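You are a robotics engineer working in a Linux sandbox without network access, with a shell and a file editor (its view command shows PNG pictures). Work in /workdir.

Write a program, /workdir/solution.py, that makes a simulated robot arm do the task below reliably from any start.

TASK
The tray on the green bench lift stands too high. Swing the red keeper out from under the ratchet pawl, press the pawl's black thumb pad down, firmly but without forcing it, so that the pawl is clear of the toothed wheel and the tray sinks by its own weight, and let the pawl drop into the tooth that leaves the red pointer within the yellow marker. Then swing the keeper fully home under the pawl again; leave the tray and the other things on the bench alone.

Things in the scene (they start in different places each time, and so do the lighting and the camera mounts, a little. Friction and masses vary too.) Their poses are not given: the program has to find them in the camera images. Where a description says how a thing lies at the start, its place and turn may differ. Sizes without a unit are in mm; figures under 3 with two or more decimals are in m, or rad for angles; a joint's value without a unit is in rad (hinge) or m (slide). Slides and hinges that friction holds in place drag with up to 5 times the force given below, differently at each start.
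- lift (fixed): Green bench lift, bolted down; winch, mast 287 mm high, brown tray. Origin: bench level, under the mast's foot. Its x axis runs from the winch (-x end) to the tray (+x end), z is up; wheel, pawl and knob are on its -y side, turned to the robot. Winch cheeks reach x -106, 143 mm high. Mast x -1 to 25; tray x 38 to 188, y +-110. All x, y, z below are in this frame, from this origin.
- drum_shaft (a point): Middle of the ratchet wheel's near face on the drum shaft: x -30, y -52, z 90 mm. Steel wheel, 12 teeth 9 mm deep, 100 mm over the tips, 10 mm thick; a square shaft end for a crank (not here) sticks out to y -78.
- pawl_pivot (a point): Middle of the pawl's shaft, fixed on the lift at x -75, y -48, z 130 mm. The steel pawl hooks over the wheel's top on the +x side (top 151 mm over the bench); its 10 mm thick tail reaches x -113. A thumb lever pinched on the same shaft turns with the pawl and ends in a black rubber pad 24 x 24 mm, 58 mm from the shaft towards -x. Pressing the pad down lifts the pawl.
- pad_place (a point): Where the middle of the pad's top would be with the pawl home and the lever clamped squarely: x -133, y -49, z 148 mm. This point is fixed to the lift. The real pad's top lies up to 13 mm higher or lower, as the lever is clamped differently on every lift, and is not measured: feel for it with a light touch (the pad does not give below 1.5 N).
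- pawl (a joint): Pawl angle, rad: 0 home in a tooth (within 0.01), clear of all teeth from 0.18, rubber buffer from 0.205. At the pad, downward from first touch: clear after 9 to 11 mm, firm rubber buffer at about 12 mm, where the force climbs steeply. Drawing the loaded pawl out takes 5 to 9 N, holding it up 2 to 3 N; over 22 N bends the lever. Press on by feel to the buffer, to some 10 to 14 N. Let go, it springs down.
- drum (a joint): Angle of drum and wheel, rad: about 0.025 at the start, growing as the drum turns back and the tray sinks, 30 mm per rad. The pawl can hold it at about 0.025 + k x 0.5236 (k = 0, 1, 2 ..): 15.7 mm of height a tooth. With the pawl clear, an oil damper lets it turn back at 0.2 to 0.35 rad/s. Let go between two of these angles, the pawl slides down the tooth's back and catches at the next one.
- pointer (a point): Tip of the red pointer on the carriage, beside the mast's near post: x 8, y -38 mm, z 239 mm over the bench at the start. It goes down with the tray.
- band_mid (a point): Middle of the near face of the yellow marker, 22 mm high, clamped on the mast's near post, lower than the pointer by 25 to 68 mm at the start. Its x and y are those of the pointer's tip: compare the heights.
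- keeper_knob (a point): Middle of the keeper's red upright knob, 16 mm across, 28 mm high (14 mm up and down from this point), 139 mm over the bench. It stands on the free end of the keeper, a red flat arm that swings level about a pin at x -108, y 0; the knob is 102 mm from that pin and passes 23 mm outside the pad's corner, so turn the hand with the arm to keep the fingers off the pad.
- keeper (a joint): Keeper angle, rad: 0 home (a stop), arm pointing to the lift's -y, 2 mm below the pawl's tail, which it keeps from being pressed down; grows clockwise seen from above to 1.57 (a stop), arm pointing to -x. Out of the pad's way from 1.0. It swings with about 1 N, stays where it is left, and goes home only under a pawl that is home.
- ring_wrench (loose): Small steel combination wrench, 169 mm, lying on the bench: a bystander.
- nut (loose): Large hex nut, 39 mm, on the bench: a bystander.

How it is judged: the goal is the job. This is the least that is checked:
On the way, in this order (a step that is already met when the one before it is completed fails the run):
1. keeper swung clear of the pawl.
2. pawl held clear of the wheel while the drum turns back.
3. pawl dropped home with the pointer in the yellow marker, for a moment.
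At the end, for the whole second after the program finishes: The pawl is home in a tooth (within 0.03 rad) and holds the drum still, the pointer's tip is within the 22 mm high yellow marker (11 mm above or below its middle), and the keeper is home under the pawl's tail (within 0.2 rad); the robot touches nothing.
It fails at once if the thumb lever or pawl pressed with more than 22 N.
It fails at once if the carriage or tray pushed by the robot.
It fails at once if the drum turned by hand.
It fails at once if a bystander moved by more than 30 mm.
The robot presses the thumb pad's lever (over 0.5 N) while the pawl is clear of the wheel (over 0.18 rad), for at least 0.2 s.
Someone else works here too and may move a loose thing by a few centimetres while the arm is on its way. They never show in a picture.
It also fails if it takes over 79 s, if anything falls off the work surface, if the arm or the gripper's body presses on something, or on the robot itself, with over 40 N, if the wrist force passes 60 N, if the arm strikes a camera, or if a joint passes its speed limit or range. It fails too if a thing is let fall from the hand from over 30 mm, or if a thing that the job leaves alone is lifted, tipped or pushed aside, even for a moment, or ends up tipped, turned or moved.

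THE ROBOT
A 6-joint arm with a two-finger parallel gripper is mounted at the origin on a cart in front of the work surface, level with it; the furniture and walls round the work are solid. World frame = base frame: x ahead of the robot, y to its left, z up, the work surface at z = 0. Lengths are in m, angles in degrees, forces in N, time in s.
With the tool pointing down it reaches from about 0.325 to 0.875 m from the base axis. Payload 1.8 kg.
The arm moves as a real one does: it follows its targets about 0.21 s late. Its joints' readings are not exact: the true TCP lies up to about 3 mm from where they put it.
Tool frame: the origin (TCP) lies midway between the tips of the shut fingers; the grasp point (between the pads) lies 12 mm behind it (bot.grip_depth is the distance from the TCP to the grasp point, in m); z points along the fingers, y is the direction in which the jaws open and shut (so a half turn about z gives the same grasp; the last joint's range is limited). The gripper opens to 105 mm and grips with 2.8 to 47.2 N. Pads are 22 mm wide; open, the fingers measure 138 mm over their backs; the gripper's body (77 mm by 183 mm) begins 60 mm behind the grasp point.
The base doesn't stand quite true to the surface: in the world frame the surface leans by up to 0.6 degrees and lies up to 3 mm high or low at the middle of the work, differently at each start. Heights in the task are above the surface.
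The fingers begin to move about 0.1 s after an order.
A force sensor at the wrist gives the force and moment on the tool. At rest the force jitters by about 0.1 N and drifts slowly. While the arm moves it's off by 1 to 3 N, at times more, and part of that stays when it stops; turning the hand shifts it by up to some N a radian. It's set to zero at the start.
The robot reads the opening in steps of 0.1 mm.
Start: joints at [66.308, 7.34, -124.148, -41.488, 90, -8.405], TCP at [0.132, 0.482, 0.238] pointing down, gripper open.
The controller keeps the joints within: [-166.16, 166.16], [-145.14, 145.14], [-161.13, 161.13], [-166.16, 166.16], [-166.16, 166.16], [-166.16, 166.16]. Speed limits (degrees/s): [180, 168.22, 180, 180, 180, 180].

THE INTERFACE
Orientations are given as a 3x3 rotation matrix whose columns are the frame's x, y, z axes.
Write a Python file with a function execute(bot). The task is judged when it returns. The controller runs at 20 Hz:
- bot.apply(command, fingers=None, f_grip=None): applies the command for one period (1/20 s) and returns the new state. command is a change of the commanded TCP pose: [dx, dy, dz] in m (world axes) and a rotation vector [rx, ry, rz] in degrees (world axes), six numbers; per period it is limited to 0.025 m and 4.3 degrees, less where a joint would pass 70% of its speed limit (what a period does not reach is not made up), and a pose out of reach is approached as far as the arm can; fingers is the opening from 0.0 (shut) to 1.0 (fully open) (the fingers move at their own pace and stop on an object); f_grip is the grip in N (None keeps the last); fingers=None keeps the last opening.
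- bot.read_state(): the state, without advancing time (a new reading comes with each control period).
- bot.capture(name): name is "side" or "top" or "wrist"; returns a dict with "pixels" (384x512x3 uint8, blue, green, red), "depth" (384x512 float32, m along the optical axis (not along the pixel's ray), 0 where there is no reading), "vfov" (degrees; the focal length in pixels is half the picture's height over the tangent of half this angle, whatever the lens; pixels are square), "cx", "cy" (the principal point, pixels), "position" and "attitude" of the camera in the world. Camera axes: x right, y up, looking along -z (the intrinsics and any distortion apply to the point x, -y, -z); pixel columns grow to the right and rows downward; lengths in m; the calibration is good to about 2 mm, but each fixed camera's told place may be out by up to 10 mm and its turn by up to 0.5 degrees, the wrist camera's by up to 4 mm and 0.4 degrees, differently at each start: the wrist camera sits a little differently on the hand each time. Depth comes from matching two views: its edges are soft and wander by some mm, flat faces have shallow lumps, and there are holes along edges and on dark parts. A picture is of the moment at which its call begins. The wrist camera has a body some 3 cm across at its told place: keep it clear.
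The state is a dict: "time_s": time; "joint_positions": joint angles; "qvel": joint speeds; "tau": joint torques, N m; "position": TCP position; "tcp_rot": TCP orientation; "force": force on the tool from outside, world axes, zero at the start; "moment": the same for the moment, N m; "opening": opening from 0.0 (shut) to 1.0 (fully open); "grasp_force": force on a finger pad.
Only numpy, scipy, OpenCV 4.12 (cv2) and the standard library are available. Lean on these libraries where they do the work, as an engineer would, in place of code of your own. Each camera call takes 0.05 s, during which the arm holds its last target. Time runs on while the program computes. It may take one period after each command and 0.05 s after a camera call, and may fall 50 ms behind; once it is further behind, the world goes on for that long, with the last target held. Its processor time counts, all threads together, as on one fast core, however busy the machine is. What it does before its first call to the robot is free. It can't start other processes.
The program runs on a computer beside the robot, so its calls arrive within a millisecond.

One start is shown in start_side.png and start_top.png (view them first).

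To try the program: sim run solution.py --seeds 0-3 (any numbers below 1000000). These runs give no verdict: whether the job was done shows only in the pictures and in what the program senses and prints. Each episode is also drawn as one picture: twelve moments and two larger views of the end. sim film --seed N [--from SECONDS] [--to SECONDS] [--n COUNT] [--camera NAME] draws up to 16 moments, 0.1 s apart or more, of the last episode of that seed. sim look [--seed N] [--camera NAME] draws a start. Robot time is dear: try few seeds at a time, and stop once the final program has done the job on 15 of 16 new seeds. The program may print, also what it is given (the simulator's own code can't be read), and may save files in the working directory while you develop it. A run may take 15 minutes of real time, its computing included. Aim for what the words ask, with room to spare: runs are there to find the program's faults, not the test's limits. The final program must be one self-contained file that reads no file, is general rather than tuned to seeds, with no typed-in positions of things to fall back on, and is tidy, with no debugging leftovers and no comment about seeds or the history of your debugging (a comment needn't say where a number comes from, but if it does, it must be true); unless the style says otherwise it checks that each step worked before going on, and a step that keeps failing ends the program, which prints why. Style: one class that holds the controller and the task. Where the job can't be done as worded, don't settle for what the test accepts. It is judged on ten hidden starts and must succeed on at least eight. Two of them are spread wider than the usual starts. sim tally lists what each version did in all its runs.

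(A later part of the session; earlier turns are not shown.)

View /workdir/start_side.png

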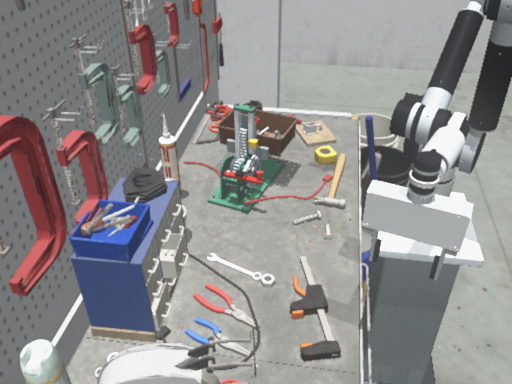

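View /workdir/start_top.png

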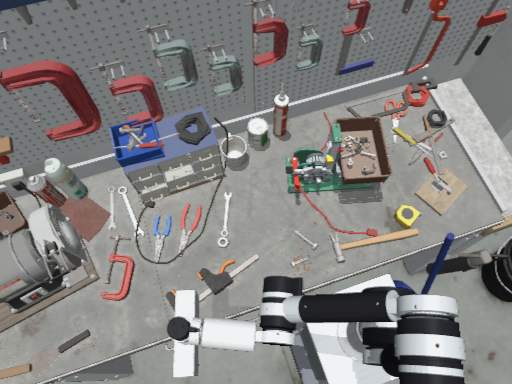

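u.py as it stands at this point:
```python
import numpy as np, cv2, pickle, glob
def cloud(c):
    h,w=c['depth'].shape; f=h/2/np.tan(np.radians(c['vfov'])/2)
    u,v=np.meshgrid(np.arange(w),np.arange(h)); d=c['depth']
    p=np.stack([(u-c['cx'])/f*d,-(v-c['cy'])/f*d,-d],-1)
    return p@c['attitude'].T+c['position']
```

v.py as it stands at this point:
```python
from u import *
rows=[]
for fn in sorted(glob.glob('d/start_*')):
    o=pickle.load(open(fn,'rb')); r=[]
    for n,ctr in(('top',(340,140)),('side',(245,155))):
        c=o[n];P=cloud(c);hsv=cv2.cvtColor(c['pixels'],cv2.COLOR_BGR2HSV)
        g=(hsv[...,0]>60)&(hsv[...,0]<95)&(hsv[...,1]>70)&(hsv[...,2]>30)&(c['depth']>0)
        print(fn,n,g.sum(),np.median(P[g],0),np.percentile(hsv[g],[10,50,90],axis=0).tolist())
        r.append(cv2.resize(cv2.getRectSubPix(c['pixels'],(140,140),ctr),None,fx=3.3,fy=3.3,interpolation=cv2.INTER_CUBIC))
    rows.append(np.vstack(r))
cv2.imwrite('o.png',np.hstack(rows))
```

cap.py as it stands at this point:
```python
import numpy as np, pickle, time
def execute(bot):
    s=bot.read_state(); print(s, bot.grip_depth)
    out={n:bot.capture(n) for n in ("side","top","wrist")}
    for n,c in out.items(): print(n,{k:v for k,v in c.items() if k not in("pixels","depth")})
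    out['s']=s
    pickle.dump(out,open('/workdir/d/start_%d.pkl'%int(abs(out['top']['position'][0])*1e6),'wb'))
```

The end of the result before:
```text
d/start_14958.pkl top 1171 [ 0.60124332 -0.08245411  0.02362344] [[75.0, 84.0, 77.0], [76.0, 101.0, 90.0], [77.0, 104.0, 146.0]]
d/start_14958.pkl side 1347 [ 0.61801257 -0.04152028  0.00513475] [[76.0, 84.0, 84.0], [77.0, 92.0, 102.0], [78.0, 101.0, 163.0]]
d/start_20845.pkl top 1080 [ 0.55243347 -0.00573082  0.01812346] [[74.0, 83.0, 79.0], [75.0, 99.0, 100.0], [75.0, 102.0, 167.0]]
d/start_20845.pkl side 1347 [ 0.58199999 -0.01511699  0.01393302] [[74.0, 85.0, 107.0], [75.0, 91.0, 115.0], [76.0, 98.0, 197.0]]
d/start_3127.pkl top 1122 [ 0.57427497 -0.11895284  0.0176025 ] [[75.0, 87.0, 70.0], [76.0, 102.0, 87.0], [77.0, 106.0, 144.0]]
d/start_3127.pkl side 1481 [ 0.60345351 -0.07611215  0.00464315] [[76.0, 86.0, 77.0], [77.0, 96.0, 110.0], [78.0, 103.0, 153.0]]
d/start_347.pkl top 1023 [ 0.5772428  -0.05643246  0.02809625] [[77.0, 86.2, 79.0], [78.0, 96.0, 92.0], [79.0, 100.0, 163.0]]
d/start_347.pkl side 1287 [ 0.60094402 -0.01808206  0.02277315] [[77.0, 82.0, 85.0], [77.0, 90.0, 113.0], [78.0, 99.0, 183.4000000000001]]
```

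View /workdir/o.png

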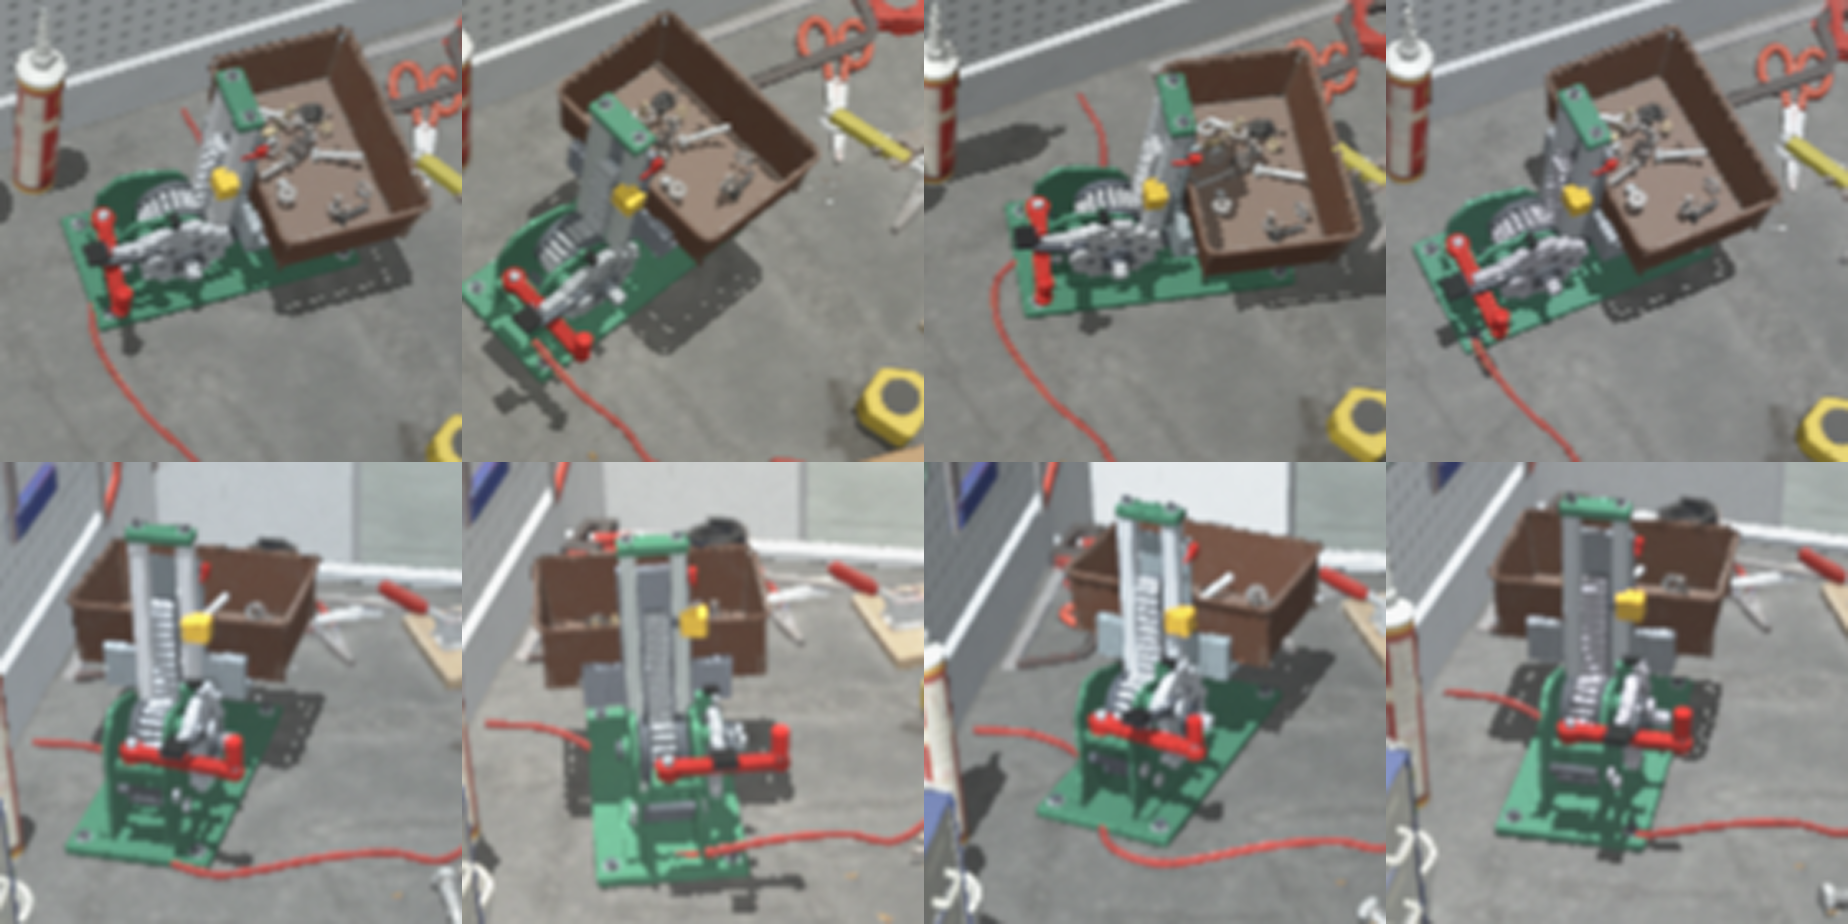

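```bash
cd /workdir; cat > ex.py <<'E'
import numpy as np, cv2, pickle
from scipy.spatial.transform import Rotation as Rot
def cloud(c):
    h,w=c['depth'].shape; f=h/2/np.tan(np.radians(c['vfov'])/2)
    u,v=np.meshgrid(np.arange(w),np.arange(h)); d=c['depth']
    p=np.stack([(u-c['cx'])/f*d,-(v-c['cy'])/f*d,-d],-1)
    return p@c['attitude'].T+c['position']
def blobs(m,P,mn):
    n,l,st,_=cv2.connectedComponentsWithStats(m.astype(np.uint8))
    return [P[l==i] for i in range(1,n) if st[i,4]>=mn]
def coarse(c):
    P=cloud(c);h,s,v=cv2.split(cv2.cvtColor(c['pixels'],cv2.COLOR_BGR2HSV));ok=c['depth']>0
    g=(h>65)&(h<88)&(s>65)&ok; r=((h<6)|(h>172))&(s>140)&ok
    cap=max(blobs(g&(abs(P[...,2]-.283)<.025),P,8),key=len).mean(0)
    K=P[r&(abs(P[...,2]-.135)<.035)&(np.linalg.norm(P[...,:2]-cap[:2],axis=-1)<.18)&(np.linalg.norm(P[...,:2]-cap[:2],axis=-1)>.09)]
    d=K.mean(0)-cap; yaw=np.arctan2(d[1],d[0])-np.arctan2(-.058,-.120)
    R=Rot.from_euler('z',yaw).as_matrix(); o=cap-R@[.012,0,0];o[2]=0
    print(cap,len(K),K.mean(0),np.degrees(yaw)%360,np.linalg.norm(d[:2]))
    return o,R
def tool(head,tilt):
    a=np.radians(head);x=np.array([np.cos(a),np.sin(a),0]);z=np.array([0,0,-1.]);y=np.cross(z,x)
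    return np.column_stack([x,y,z])@Rot.from_euler('y',-tilt,degrees=True).as_matrix()
def execute(bot):
    s=bot.read_state(); cmd=[s['position'].copy(),s['tcp_rot'].copy()]
    def move(p,R,f=None):
        dp=p-cmd[0];rv=Rot.from_matrix(R@cmd[1].T).as_rotvec(degrees=True)
        n=int(max(np.linalg.norm(dp)/.2,np.linalg.norm(rv)/45,.5)*20)
        w=np.diff((1-np.cos(np.linspace(0,np.pi,n+1)))/2)
        for k in w: bot.apply(np.r_[dp*k,rv*k],f)
        for k in range(12): s=bot.apply(np.zeros(6))
        cmd[:]=p,R
        print(s['time_s'],(s['position']-p).round(4),Rot.from_matrix(s['tcp_rot']@R.T).as_rotvec(degrees=True).round(2),s['joint_positions'].round(),s['force'].round(1))
    o,L=coarse(bot.capture('top')); out={'o':o,'L':L,'v':[]}
    def snap(): out['v'].append({**{n:bot.capture(n) for n in('wrist','top','side')},'s':bot.read_state()})
    move(cmd[0]+[.05,-.02,.13],cmd[1])
    move(o+L@[-.125,-.10,.34],L@tool(215,22));snap()
    move(o+L@[-.125,-.07,.24],L@tool(180,0));snap()
    move(o+L@[-.108,-.102,.21],L@tool(90,0));snap()
    move(o+L@[-.133,-.049,.18],L@tool(90,0),0);snap()
    move(o+L@[-.133,-.049,.18],L@tool(220,0),0);snap()
    move(o+L@[-.133,-.049,.18],L@tool(220,25),0);snap()
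    pickle.dump(out,open('/workdir/d/ex_%d.pkl'%int(o[0]*1e4),'wb'))
E
python3 -c "
from ex import *
import glob
for f in glob.glob('d/start*'):
    o=pickle.load(open(f,'rb'));coarse(o['top']);coarse(o['side'])
" && sim run ex.py --seeds 1-2; ls d pics
```

```text
[ 0.6343891  -0.13381931  0.2866528 ] 101 [ 0.5972949  -0.00777286  0.12510677] 260.6025960928291 0.13139134994584883
[ 0.63264806 -0.13261893  0.26685193] 120 [ 0.58767344 -0.0014841   0.11101482] 263.1341319992135 0.13863282227544457
[ 0.60635462 -0.1656416   0.2795753 ] 89 [ 0.59609224 -0.03519162  0.11874124] 248.70211536024442 0.13085302409730606
[ 0.60986754 -0.16012696  0.26655126] 157 [ 0.59024492 -0.02776629  0.11408498] 252.63671570588133 0.1338073033827034
[ 0.57938925 -0.07283496  0.27439198] 94 [0.50479777 0.03266004 0.11637867] 279.46664371074957 0.1292017245048227
[ 0.59163131 -0.09076121  0.27632582] 127 [0.51346551 0.00924044 0.11721812] 282.21676389228 0.12692605265146636
[ 0.61008857 -0.10675582  0.28549198] 114 [0.58113376 0.00757717 0.12451963] 258.41533015609593 0.11794241644980137
[ 0.61181512 -0.11706198  0.28333641] 125 [0.55790454 0.00551517 0.12416875] 267.94431684300736 0.13390858536859207
seed 1: ran (16.4 s)
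  peaks (forces smoothed over 0.04 s; joint_speed as a share of its limit): {'wrist_N': 1.01, 'joint_speed': 0.53}
  printed:
    [ 0.5802492  -0.07314965  0.27331401] 96 [0.50522237 0.03219356 0.11458667] 279.66294471815434 0.1293298790816469
    1.35 [-0.0001  0.0007  0.0002] [ 0.07 -0.03  0.03] [  60.   -3. -109.  -15.   90.  -15.] [0.2 0.  0.4]
    4.45 [0.0002 0.0006 0.0014] [0.08 0.05 0.02] [   4.   -8. -132.  -48.   74. -133.] [-0.1  2.4  0.1]
    6.1 [0.     0.0007 0.0012] [ 0.11 -0.06  0.05] [  -3.    6. -125.  -41.   90. -102.] [0.3 1.1 0.2]
    8.8 [0.0003 0.0007 0.0004] [ 0.05 -0.04  0.01] [  -6.    6. -133.  -49.   90.  -15.] [-2.2  0.2 -0.1]
    10.05 [-0.      0.0002  0.0015] [ 0.01 -0.17 -0.04] [  -1.   16. -127.  -54.   90.  -11.] [-1.9  0.1  0.2]
    13.65 [0.0004 0.0005 0.0009] [0.01 0.06 0.02] [  -1.   16. -127.  -53.   90. -141.] [1.3 2.3 0.2]
    14.95 [0.0012 0.0004 0.0019] [0.16 0.03 0.03] [   6.   27. -139.  -94.   72. -136.] [0.  2.7 0.3]
seed 2: ran (16.9 s)
  peaks (forces smoothed over 0.04 s; joint_speed as a share of its limit): {'wrist_N': 1.12, 'joint_speed': 0.4}
  printed:
    [ 0.60703487 -0.16575355  0.27795791] 84 [ 0.59680987 -0.03596838  0.12016412] 248.7086619973078 0.13018732843177694
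    1.35 [-0.0002  0.0006 -0.    ] [ 0.05 -0.01  0.03] [  60.   -3. -109.  -15.   90.  -15.] [-0.1 -0.  -0. ]
    4.95 [0.0001 0.0007 0.001 ] [0.13 0.01 0.02] [   0.    8. -109.  -32.   69. -104.] [0.2 0.4 0. ]
    6.6 [0.0007 0.0006 0.0019] [ 0.06 -0.16  0.06] [  -8.   19. -108.  -37.   90.  -77.] [-0.6 -0.7 -0.2]
    9.3 [0.0002 0.0007 0.0007] [-0.03 -0.09  0.01] [  -9.   18. -117.  -45.   90.   12.] [-1.1 -0.8 -0.3]
    10.55 [0.     0.0003 0.0018] [-0.06 -0.18 -0.02] [  -8.   27. -108.  -46.   90.   13.] [-1.1 -0.5 -0.2]
    14.15 [0.0005 0.001  0.0011] [ 0.09 -0.04  0.05] [  -8.   27. -108.  -46.   90. -117.] [ 0.3  0.3 -0.3]
    15.45 [0.0008 0.0001 0.0016] [ 0.19  0.   -0.01] [   0.   31. -115.  -64.   67. -110.] [0.3 0.3 0.5]
seed 1 drawn, picture: /workdir/pics/film_6_1.png
seed 2 drawn, picture: /workdir/pics/film_6_2.png
2 run
d:
ex_5782.pkl
ex_6113.pkl
start_14958.pkl
start_20845.pkl
start_3127.pkl
start_347.pkl

pics:
film_6_1.png
film_6_2.png
```

```bash
cd /workdir; cat > v.py <<'E'
from u import *
o=pickle.load(open('d/ex_5782.pkl','rb'));V=o['v']
im=[cv2.resize(v['wrist']['pixels'],None,fx=1.25,fy=1.25) for v in V]+[cv2.resize(V[i][n]['pixels'],None,fx=1.25,fy=1.25) for i,n in((3,'top'),(3,'side'),(5,'side'))]
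cv2.imwrite('o.png',np.vstack([np.hstack(im[i:i+3]) for i in(0,3,6)]))
E
python3 v.py
```

View /workdir/o.png

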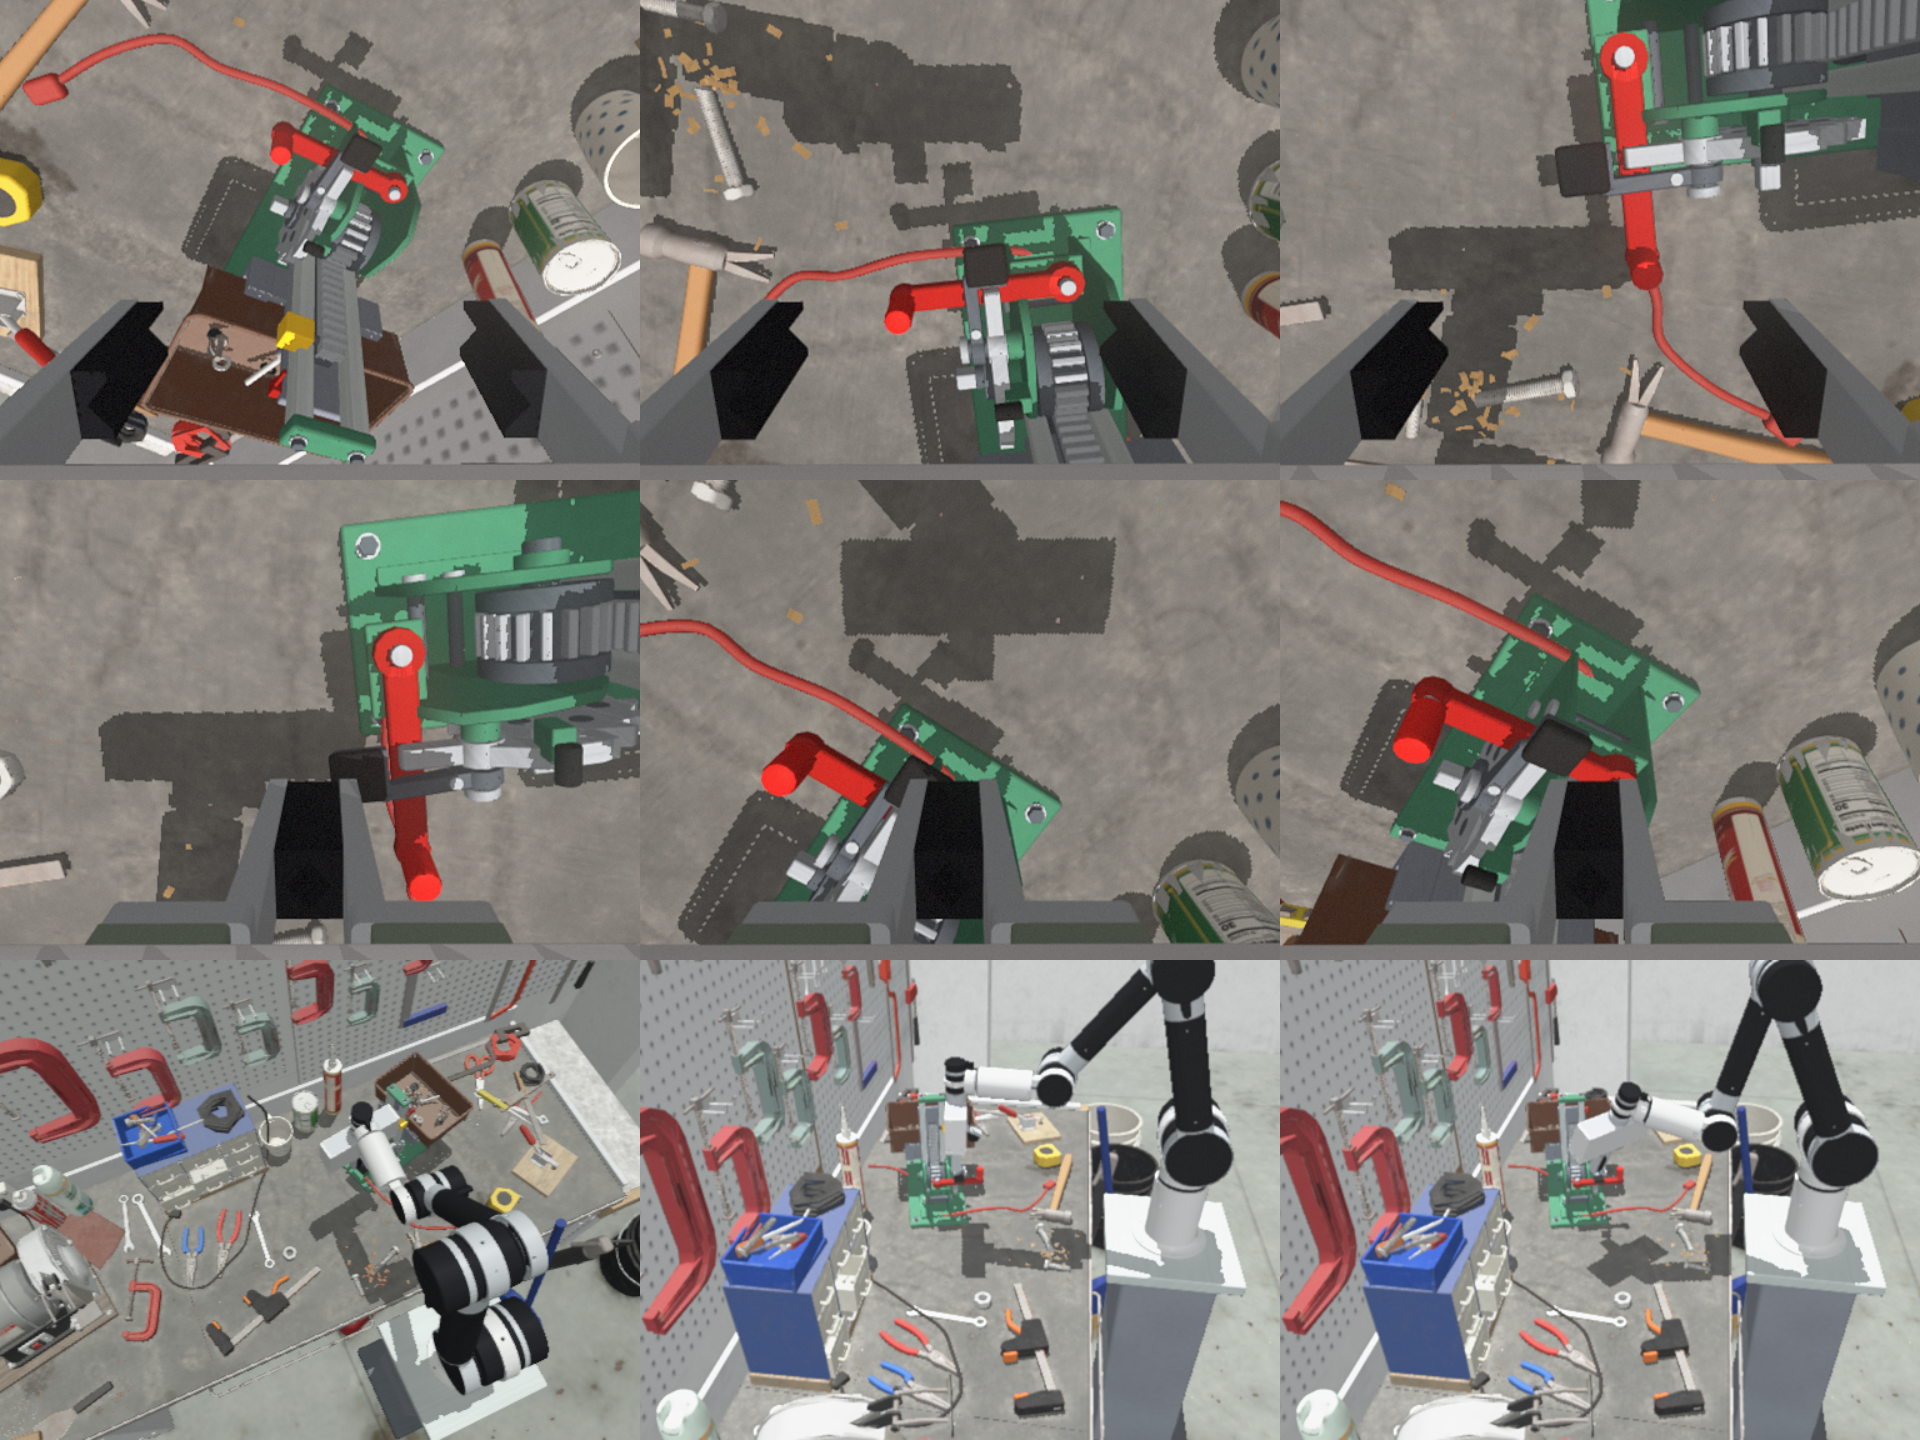

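```bash
cd /workdir; cat > v.py <<'E'
from u import *
np.set_printoptions(precision=1,suppress=True,linewidth=160)
from scipy.spatial.transform import Rotation as Rot
ims=[]
for fn in sorted(glob.glob('d/ex_*')):
    o=pickle.load(open(fn,'rb'));V=o['v']
    def seg(c):
        h,s,v=cv2.split(cv2.cvtColor(c['pixels'],cv2.COLOR_BGR2HSV));ok=c['depth']>0
        return ((h<6)|(h>172))&(s>150)&(v>50), (h>18)&(h<33)&(s>130)&(v>60), ok
    c=V[2]['wrist'];P=cloud(c);r,y,ok=seg(c)
    K=P[r&ok&(P[...,2]>.1)];print(np.histogram(K[:,2]*1e3,np.arange(110,162,2))[0])
    knob=K[K[:,2]>np.percentile(K[:,2],99)-.005].mean(0)
    n,l,st,ce=cv2.connectedComponentsWithStats((~r).astype(np.uint8),connectivity=4)
    i=[i for i in range(1,n) if 100<st[i,4]<600][0];pin=np.median(P[(l==i)&ok],0)
    print(knob*1e3,pin*1e3,np.linalg.norm((knob-pin)[:2]))
    d=pin-knob;yaw=np.arctan2(d[1],d[0])-np.pi/2;L=Rot.from_euler('z',yaw).as_matrix();O=pin-L@[-.108,0,0];O[2]=knob[2]-.153;print(O*1e3,np.degrees(yaw))
    for k,v in enumerate(V):
        c=v['wrist'];Q=(cloud(c)-O)@L*1e3;r,y,ok=seg(c)
        m=r&ok&(Q[...,2]>148)&(Q[...,2]<165);print(k,'knob',Q[m].mean(0) if m.any() else 0,end=' ')
        c=v['top'];Q=(cloud(c)-O)@L*1e3
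        if k==0: tm=(Q[...,0]>60)&(Q[...,0]<170)&(abs(Q[...,1])<90)&(c['depth']>0);Z0=Q[...,2]
        m=tm&(c['depth']>0);print('tray',m.sum(),np.percentile(Q[m][:,2],[10,50,90]),np.percentile((Q[...,2]-Z0)[m],[10,25,50,75,90]))
    c=V[0]['wrist'];Q=(cloud(c)-O)@L*1e3;r,y,ok=seg(c);near=(abs(Q[...,0]-10)<40)&(abs(Q[...,1]+38)<30)&ok
    for m in(r,y):print((m&near).sum(),np.percentile(Q[m&near],[2,10,50,90,98],axis=0).T)
    vv,uu=np.nonzero(y&near)
    a=cv2.resize(cv2.getRectSubPix(c['pixels'],(128,128),(uu.mean(),vv.mean()+20)),(640,640),interpolation=0)
    b=cv2.resize(V[3]['top']['pixels'][60:220,270:430],(640,640))
    P=cloud(V[0]['top']);H=np.zeros((640,640));m=V[0]['top']['depth']>0
    for p in P[m]:
        i,j=int((1.0-p[0])*800),int((.45-p[1])*800)
        if 2<i<638 and 2<j<638:H[i-2:i+2,j-2:j+2]=np.maximum(H[i-2:i+2,j-2:j+2],p[2])
    ims.append(np.hstack([a,b,cv2.applyColorMap(np.clip(H/.35*255,0,255).astype(np.uint8),cv2.COLORMAP_TURBO)]))
cv2.imwrite('o.png',np.vstack(ims))
E
python3 v.py
```

View /workdir/o.png

```text
[  13   23   44  111  425 2108  545   54   36   11   21   23   16   22   27   25   26   33   34   48  208  172    0    0    0]
[460.3   7.2 151.5] [556.3  34.4 125.7] 0.09980120687120336
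[585.8 -69.5  -1.5] -74.15172196874492
0 knob [-101.3 -100.4  152.8] tray 1260 [ 96.3 112.6 130.4] [0. 0. 0. 0. 0.]
1 knob [-104.8 -100.9  152.8] tray 1218 [102.7 113.2 130.5] [-5.9 -2.8  0.4  3.5  6.3]
2 knob [-108.   -99.6  152.8] tray 1179 [101.1 113.2 132.4] [-6.5 -3.   0.8  4.4  8.3]
3 knob [-107.3  -98.5  152.8] tray 1214 [100.8 112.6 129.1] [-6.3 -3.4 -0.3  3.   5.9]
4 knob [-103.6  -99.5  152.8] tray 1222 [103.2 112.4 129.1] [-6.6 -3.4 -0.   3.2  6.2]
5 knob [-105.4  -99.4  153.2] tray 1222 [100.6 112.7 128.2] [-7.2 -3.9 -0.2  3.   5.8]
142 [[ 15.9  20.1  30.9  41.   46.2]
 [-36.8 -36.3 -34.2 -30.7 -29.8]
 [228.1 236.2 241.5 246.4 247. ]]
747 [[ -4.9  -4.1  -1.   11.8  20.5]
 [-44.6 -43.8 -34.6 -23.8 -20.4]
 [194.4 201.1 214.8 218.9 219.4]]
[  38   72  126  674 1920  156   44   44   46   35   39   33   31   30   33   22   35   44   83  253   12    0    0    0    0]
[528.9 -16.2 148.5] [623.9 -48.4 123.9] 0.10034144770081324
[ 589.2 -150.7   -4.5] -108.72934245045936
0 knob [-158.    14.8  155.5] tray 1037 [ 94.5 124.6 147.2] [0. 0. 0. 0. 0.]
1 knob [-157.7   23.2  154.6] tray 866 [120.2 136.2 503.5] [ -4.   -0.4   5.  360.5 388.7]
2 knob [-108.4 -100.1  152.5] tray 968 [118.4 126.4 459.8] [ -5.8  -2.4   1.2   5.9 321.6]
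3 knob [-109.6  -71.1  156.7] tray 963 [116.8 125.1 162.1] [-7.8 -4.4 -0.5  3.7 10.7]
4 knob [-141.6  -14.3  152.6] tray 975 [118.5 126.3 165.4] [-5.9 -2.9  1.   4.8 12. ]
5 knob [-145.6   -9.   154.7] tray 970 [115.6 124.2 143.5] [-8.3 -4.3 -0.6  2.4  5.5]
150 [[ 16.3  20.1  29.   38.   44.9]
 [-20.6 -20.1 -18.1 -14.4 -12.3]
 [228.9 237.  242.2 246.  247.1]]
612 [[ -6.4  -5.7  -2.   10.3  18.8]
 [-30.1 -28.8 -20.6 -11.1  -8.8]
 [166.1 174.3 188.  191.7 192.3]]
```

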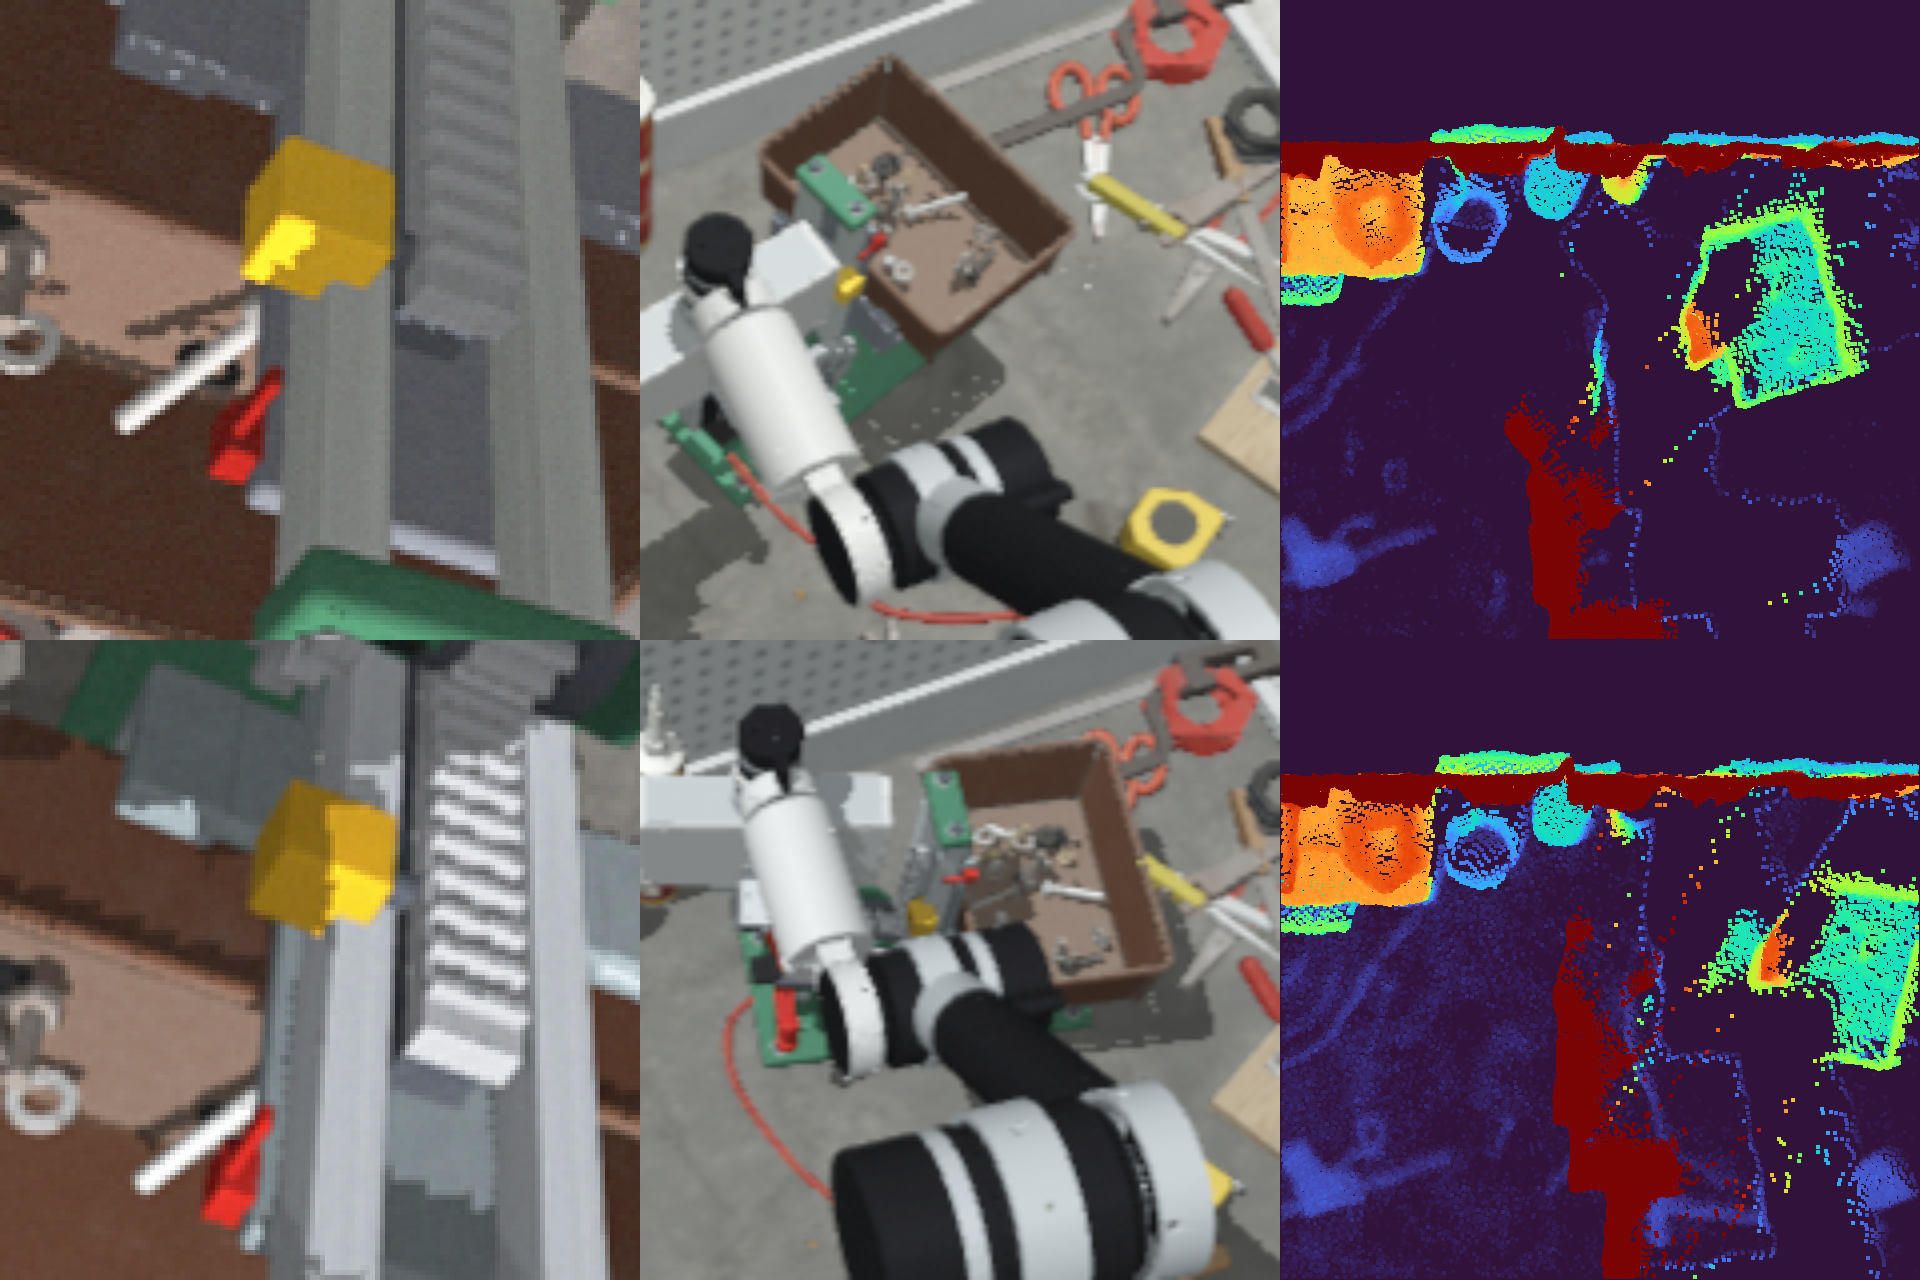

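```bash
cd /workdir; cat > v2.py <<'E'
from u import *
np.set_printoptions(precision=1,suppress=True,linewidth=200)
from scipy.spatial.transform import Rotation as Rot
ims=[]
def seg(c):
    h,s,v=cv2.split(cv2.cvtColor(c['pixels'],cv2.COLOR_BGR2HSV));ok=c['depth']>0
    return ((h<6)|(h>172))&(s>150)&(v>50), (h>18)&(h<33)&(s>130)&(v>60), ok
def proj(c,p):
    f=192/np.tan(np.radians(c['vfov'])/2);q=(p-c['position'])@c['attitude']
    return np.stack([c['cx']+f*q[...,0]/-q[...,2],c['cy']-f*q[...,1]/-q[...,2]],-1)
for fn in sorted(glob.glob('d/ex_*')):
    o=pickle.load(open(fn,'rb'));V=o['v'];M=[]
    for k in(1,2):
        c=V[k]['wrist'];P=cloud(c);r,y,ok=seg(c)
        K=P[r&ok&(P[...,2]>.1)&(np.linalg.norm(P-(o['o']+o['L']@[-.108,-.05,.13]),axis=-1)<.09)]
        knob=K[K[:,2]>np.percentile(K[:,2],99)-.003].mean(0)
        n,l,st,ce=cv2.connectedComponentsWithStats((~r).astype(np.uint8),connectivity=4)
        i=[i for i in range(1,n) if 100<st[i,4]<600][0];pin=np.median(P[(l==i)&ok],0)
        M.append((pin,knob,V[k]['s']['tcp_rot']));d=pin-knob;print(pin*1e3,knob*1e3,np.linalg.norm(d[:2]),np.degrees(np.arctan2(d[1],d[0])))
    e=np.linalg.solve((M[0][2]-M[1][2])[:2,:2],(M[0][0]-M[1][0])[:2]);e=np.r_[e,0];print('e',e*1e3)
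    yaw=np.arctan2(d[1],d[0])-np.pi/2;L=Rot.from_euler('z',yaw).as_matrix();O=pin-M[1][2]@e-L@[-.108,0,0];O[2]=knob[2]-.153
    c=V[0]['wrist'];c['position']=c['position']-V[0]['s']['tcp_rot']@e
    Q=(cloud(c)-O)@L*1e3;r,y,ok=seg(c);near=(abs(Q[...,0]-10)<40)&(abs(Q[...,1]+38)<30)&ok
    for m in(r,y):print((m&near).sum(),np.percentile(Q[m&near],[2,10,50,90,98],axis=0).T)
    h,s,v=cv2.split(cv2.cvtColor(c['pixels'],cv2.COLOR_BGR2HSV));g=(h>65)&(h<88)&(s>65)&ok&(Q[...,2]>260);print('cap',np.percentile(Q[g],[2,50,98],axis=0).T)
    u0=(proj(c,O+L@[.008,-.038,.225])-64).astype(int)
    a=cv2.resize(cv2.getRectSubPix(c['pixels'],(128,128),tuple(u0+63.5)),(896,896),interpolation=0)
    zm=np.percentile(Q[y&near][:,2],90)/1e3
    for z in(.239,zm,zm-.011,zm-.022):
        cv2.circle(a,tuple(((proj(c,O+L@[.008,-.038,z])-u0+.5)*7).astype(int)),5,(255,255,0),-1)
    ims.append(a)
cv2.imwrite('o.png',np.hstack(ims))
E
python3 v2.py
```

View /workdir/o.png

```text
[556.8  29.6 125.8] [460.2   3.5 151.9] 0.10005853507498802 15.119294524979571
[556.3  34.4 125.7] [460.1   7.  151.8] 0.10002893769926663 15.884764081599876
e [-2.3 -2.6  0. ]
144 [[ 10.   14.3  25.   35.8  43.2]
 [-37.6 -37.2 -35.  -31.4 -29.8]
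 [223.8 234.9 240.4 245.2 245.8]]
748 [[-10.8 -10.   -6.9   5.9  14.8]
 [-45.4 -44.7 -35.4 -24.7 -21.2]
 [193.1 199.9 213.5 217.7 218.2]]
cap [[-139.1    1.9   38.2]
 [-150.3   -4.5   30.9]
 [ 270.9  285.5  378.1]]
[627.8 -52.4 123.3] [533.6 -18.2 148.9] 0.10025393709627717 -19.936191132416322
[623.9 -48.4 123.9] [529.3 -15.8 148.6] 0.10011540236606621 -19.00270498654015
e [-3.7  1.4  0. ]
151 [[ 15.5  19.4  28.2  37.3  44.4]
 [-26.7 -26.2 -24.2 -20.5 -18. ]
 [227.1 234.9 240.7 244.6 245.7]]
650 [[ -7.3  -6.5  -2.8   9.4  17.9]
 [-36.3 -35.  -26.1 -15.9 -12. ]
 [163.4 171.8 186.4 190.2 190.8]]
cap [[-180.5    1.2   29.8]
 [-136.1   -0.5   39.3]
 [ 275.2  286.4  388.2]]
```

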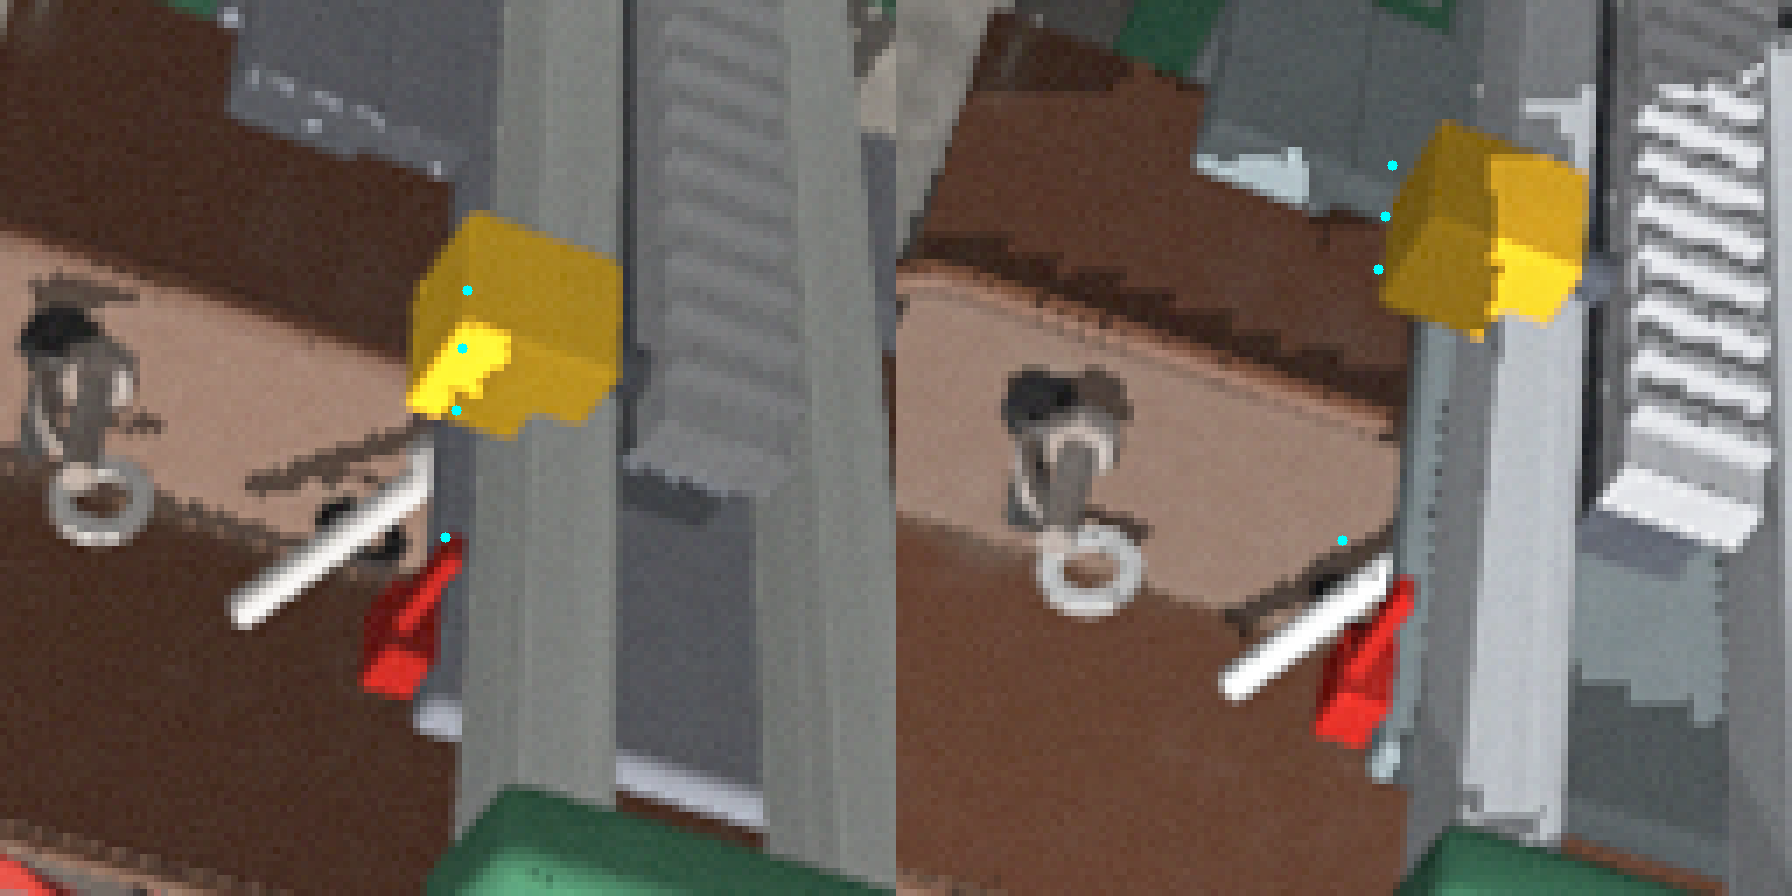

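```bash
cd /workdir; cat >> v2.py <<'E'
E
python3 - <<'E'
s=open('v2.py').read()
s=s.replace("    u0=(proj","""    for k in (0,1,3):
        cc=V[k]['wrist'];QQ=(cloud(cc)-O)@L*1e3;h,s,v=cv2.split(cv2.cvtColor(cc['pixels'],cv2.COLOR_BGR2HSV));g=(h>65)&(h<88)&(s>65)&(cc['depth']>0)&(QQ[...,2]<16)&(abs(QQ[...,1])<90)
        print('base',cv2.minAreaRect(QQ[g][:,:2].astype(np.float32)))
    cc=V[2]['wrist'];QQ=(cloud(cc)-V[2]['s']['tcp_rot']@e-O)@L*1e3;g=(QQ[...,0]<-121)&(QQ[...,0]>-150)&(abs(QQ[...,1]+49)<25)&(abs(QQ[...,2]-148)<22);print('pad',g.sum(),np.percentile(QQ[g],[2,50,98],axis=0).T)
    W=cloud(c);g=(W[...,0]>.7)&(W[...,0]<.79)&(abs(W[...,1]-.02)<.05)&(W[...,2]>.15)&ok
    if g.any():print('cart',np.percentile(W[g]*1e3,[1,50,99],axis=0).T)
    for k in(2,3):
      cc=V[k]['wrist'];T=(cloud(cc)-V[k]['s']['position'])@V[k]['s']['tcp_rot']*1e3
      for z in(-2,-8,-15,-25,-40):
        g=(abs(T[...,2]-z)<2)&(cc['depth']>0)&(T[...,1]>(0 if k==2 else -99))&(abs(T[...,0])<25);print('finger',k,z,np.percentile(T[g][:,:2],[1,99],axis=0).T.ravel() if g.any() else 0)
    u0=(proj""")
exec(s)
E
cat > cap.py <<'E'
exec(open('/workdir/ex.py').read())
def execute(bot):
    c=bot.capture('top');o,L=coarse(c);W=cloud(c)
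    g=(W[...,0]>.7)&(W[...,0]<.785)&(abs(W[...,1]-.03)<.04)&(W[...,2]>.19)&(c['depth']>0)
    print(o.round(3),np.percentile(W[g]*1e3,[1,50,99],axis=0).T.round().tolist() if g.any() else 0)
E
sim run cap.py --seeds 4-15 | grep -v -e peaks -e printed
```

```text
[556.8  29.6 125.8] [460.2   3.5 151.9] 0.10005853507498802 15.119294524979571
[556.3  34.4 125.7] [460.1   7.  151.8] 0.10002893769926663 15.884764081599876
e [-2.3 -2.6  0. ]
144 [[ 10.   14.3  25.   35.8  43.2]
 [-37.6 -37.2 -35.  -31.4 -29.8]
 [223.8 234.9 240.4 245.2 245.8]]
748 [[-10.8 -10.   -6.9   5.9  14.8]
 [-45.4 -44.7 -35.4 -24.7 -21.2]
 [193.1 199.9 213.5 217.7 218.2]]
cap [[-139.1    1.9   38.2]
 [-150.3   -4.5   30.9]
 [ 270.9  285.5  378.1]]
base ((8.473983764648438, -0.984344482421875), (264.8033752441406, 147.06214904785156), 0.33804991841316223)
base ((-8.789016723632812, -3.4034652709960938), (145.0448760986328, 228.51905822753906), 89.86700439453125)
base ((-28.602523803710938, -1.732940673828125), (198.68612670898438, 145.33575439453125), 1.3103972673416138)
pad 1623 [[-144.4 -132.3 -121.5]
 [ -61.   -48.1  -37.6]
 [ 133.1  146.1  147.6]]
cart [[701.9 775.7 789.9]
 [-27.   53.6  68.7]
 [154.8 225.6 253.6]]
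finger 2 -2 [-21.2   9.6  50.8  77.9]
finger 2 -8 [-16.1   9.7  50.1  67.2]
finger 2 -15 [-15.7   9.9  50.2  70.5]
finger 2 -25 [-16.8   9.7  50.4  83.7]
finger 2 -40 [-16.    9.9  50.4  72.2]
finger 3 -2 [ -8.4   8.8 -23.2  15. ]
finger 3 -8 [ -2.8   9.1 -18.8  13.7]
finger 3 -15 [ -1.8   9.5 -20.1  13.3]
finger 3 -25 [ -5.5   9.5 -19.8  13.8]
finger 3 -40 [-17.1   9.4 -17.7  14.9]
[627.8 -52.4 123.3] [533.6 -18.2 148.9] 0.10025393709627717 -19.936191132416322
[623.9 -48.4 123.9] [529.3 -15.8 148.6] 0.10011540236606621 -19.00270498654015
e [-3.7  1.4  0. ]
151 [[ 15.5  19.4  28.2  37.3  44.4]
 [-26.7 -26.2 -24.2 -20.5 -18. ]
 [227.1 234.9 240.7 244.6 245.7]]
650 [[ -7.3  -6.5  -2.8   9.4  17.9]
 [-36.3 -35.  -26.1 -15.9 -12. ]
 [163.4 171.8 186.4 190.2 190.8]]
cap [[-180.5    1.2   29.8]
 [-136.1   -0.5   39.3]
 [ 275.2  286.4  388.2]]
base ((4.3612823486328125, 11.778312683105469), (261.23065185546875, 148.3325958251953), 5.553618907928467)
base ((-9.502891540527344, 10.705207824707031), (225.97555541992188, 145.7265167236328), 5.275417327880859)
base ((-88.62258911132812, 3.019622802734375), (164.9062042236328, 332.4676513671875), 89.85518646240234)
pad 1007 [[-138.2 -128.8 -121.3]
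 [ -63.4  -49.2  -39.8]
 [ 138.1  154.2  156. ]]
cart [[754.5 758.5 782.1]
 [-20.8   9.9  30.4]
 [150.6 184.9 212.5]]
finger 2 -2 [-16.9   7.3  54.   82.6]
finger 2 -8 [-14.2   8.   53.2  81.7]
finger 2 -15 [-17.1   8.   53.5  79.9]
finger 2 -25 [-17.1   7.8  53.   77.4]
finger 2 -40 [-18.3   8.   53.1  70.8]
finger 3 -2 [-11.7   7.9 -14.8  21.7]
finger 3 -8 [ -4.8   8.4 -16.2  19. ]
finger 3 -15 [ -9.    8.1 -15.2  20. ]
finger 3 -25 [-19.    8.5 -22.5  17.4]
finger 3 -40 [-18.1   8.2 -16.   20.5]
seed 4: ran (1.35 s)
    [0.5424192  0.01469023 0.27473404] 86 [0.52675474 0.14410107 0.11515723] 251.10572987354087 0.1303554462864188
    [0.546 0.026 0.   ] [[745.0, 780.0, 785.0], [-5.0, 20.0, 68.0], [193.0, 459.0, 580.0]]
seed 5: ran (1.35 s)
    [ 0.64260249 -0.16627884  0.26969092] 59 [ 0.63846004 -0.03651901  0.11078477] 246.032464928289 0.12982592911890714
    [ 0.647 -0.155  0.   ] [[754.0, 780.0, 785.0], [-8.0, 8.0, 60.0], [194.0, 451.0, 579.0]]
seed 6: ran (1.35 s)
    [ 0.54433362 -0.15113591  0.28823592] 101 [ 0.49840111 -0.02888421  0.12823317] 264.7962201378309 0.13059584197001453
    [ 0.545 -0.139  0.   ] [[753.0, 770.0, 784.0], [-9.0, 10.0, 25.0], [192.0, 217.0, 400.0]]
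seed 7: ran (1.35 s)
    [ 0.58477613 -0.06340194  0.28693168] 121 [0.55981832 0.06575294 0.12765965] 255.14096617136545 0.13154419520752297
    [ 0.588 -0.052  0.   ] [[755.0, 781.0, 785.0], [-6.0, 19.0, 67.0], [192.0, 496.0, 568.0]]
seed 8: ran (1.35 s)
    [ 0.63051617 -0.03290522  0.28200249] 114 [0.60747787 0.05686883 0.12431916] 258.59693207486106 0.09268302425887522
    [ 0.633 -0.021  0.   ] [[758.0, 773.0, 785.0], [-9.0, 6.0, 31.0], [190.0, 214.0, 560.0]]
seed 9: ran (1.35 s)
    [ 0.58302971 -0.11340436  0.28394831] 93 [ 0.5137463  -0.00410362  0.12758409] 276.5737148942094 0.12940959908618785
    [ 0.582 -0.101  0.   ] [[763.0, 775.0, 785.0], [-5.0, 13.0, 32.0], [193.0, 216.0, 250.0]]
seed 10: ran (1.35 s)
    [ 0.54767565 -0.07303096  0.27364848] 69 [0.52593979 0.06065635 0.11633812] 253.43873200011157 0.1354427708554799
    [ 0.551 -0.062  0.   ] [[758.0, 772.0, 784.0], [-8.0, 9.0, 28.0], [191.0, 208.0, 250.0]]
seed 11: ran (1.35 s)
    [ 0.53592661 -0.1454416   0.27612267] 87 [ 0.52161781 -0.01523395  0.11932008] 250.47516620858497 0.13099150691685568
    [ 0.54  -0.134  0.   ] [[746.0, 778.0, 785.0], [-6.0, 24.0, 68.0], [192.0, 466.0, 581.0]]
seed 12: ran (1.35 s)
    [ 0.48378411 -0.071917    0.28509214] 104 [0.46246271 0.06020015 0.1273869 ] 253.37146607114556 0.13382654035789343
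    [ 0.487 -0.06   0.   ] [[751.0, 777.0, 785.0], [-5.0, 27.0, 68.0], [195.0, 482.0, 591.0]]
seed 13: ran (1.35 s)
    [ 0.62246466 -0.11673612  0.28405079] 80 [0.60065913 0.01180503 0.12343315] 253.83188803616272 0.13037755259616596
    [ 0.626 -0.105  0.   ] [[764.0, 775.0, 784.0], [-7.0, 13.0, 30.0], [190.0, 215.0, 241.0]]
seed 14: ran (1.35 s)
    [ 0.54850628 -0.07466722  0.28666899] 127 [0.475095   0.0324989  0.12401461] 278.6160227512669 0.12989916362685894
    [ 0.547 -0.063  0.   ] [[756.0, 781.0, 785.0], [8.0, 36.0, 69.0], [193.0, 474.0, 587.0]]
seed 15: ran (1.35 s)
    [ 0.53183157 -0.05023325  0.27545053] 75 [0.52223555 0.0800168  0.11559216] 248.41756079156886 0.13060305417286472
    [ 0.536 -0.039  0.   ] [[753.0, 773.0, 785.0], [-8.0, 14.0, 53.0], [191.0, 214.0, 534.0]]
12 run
```

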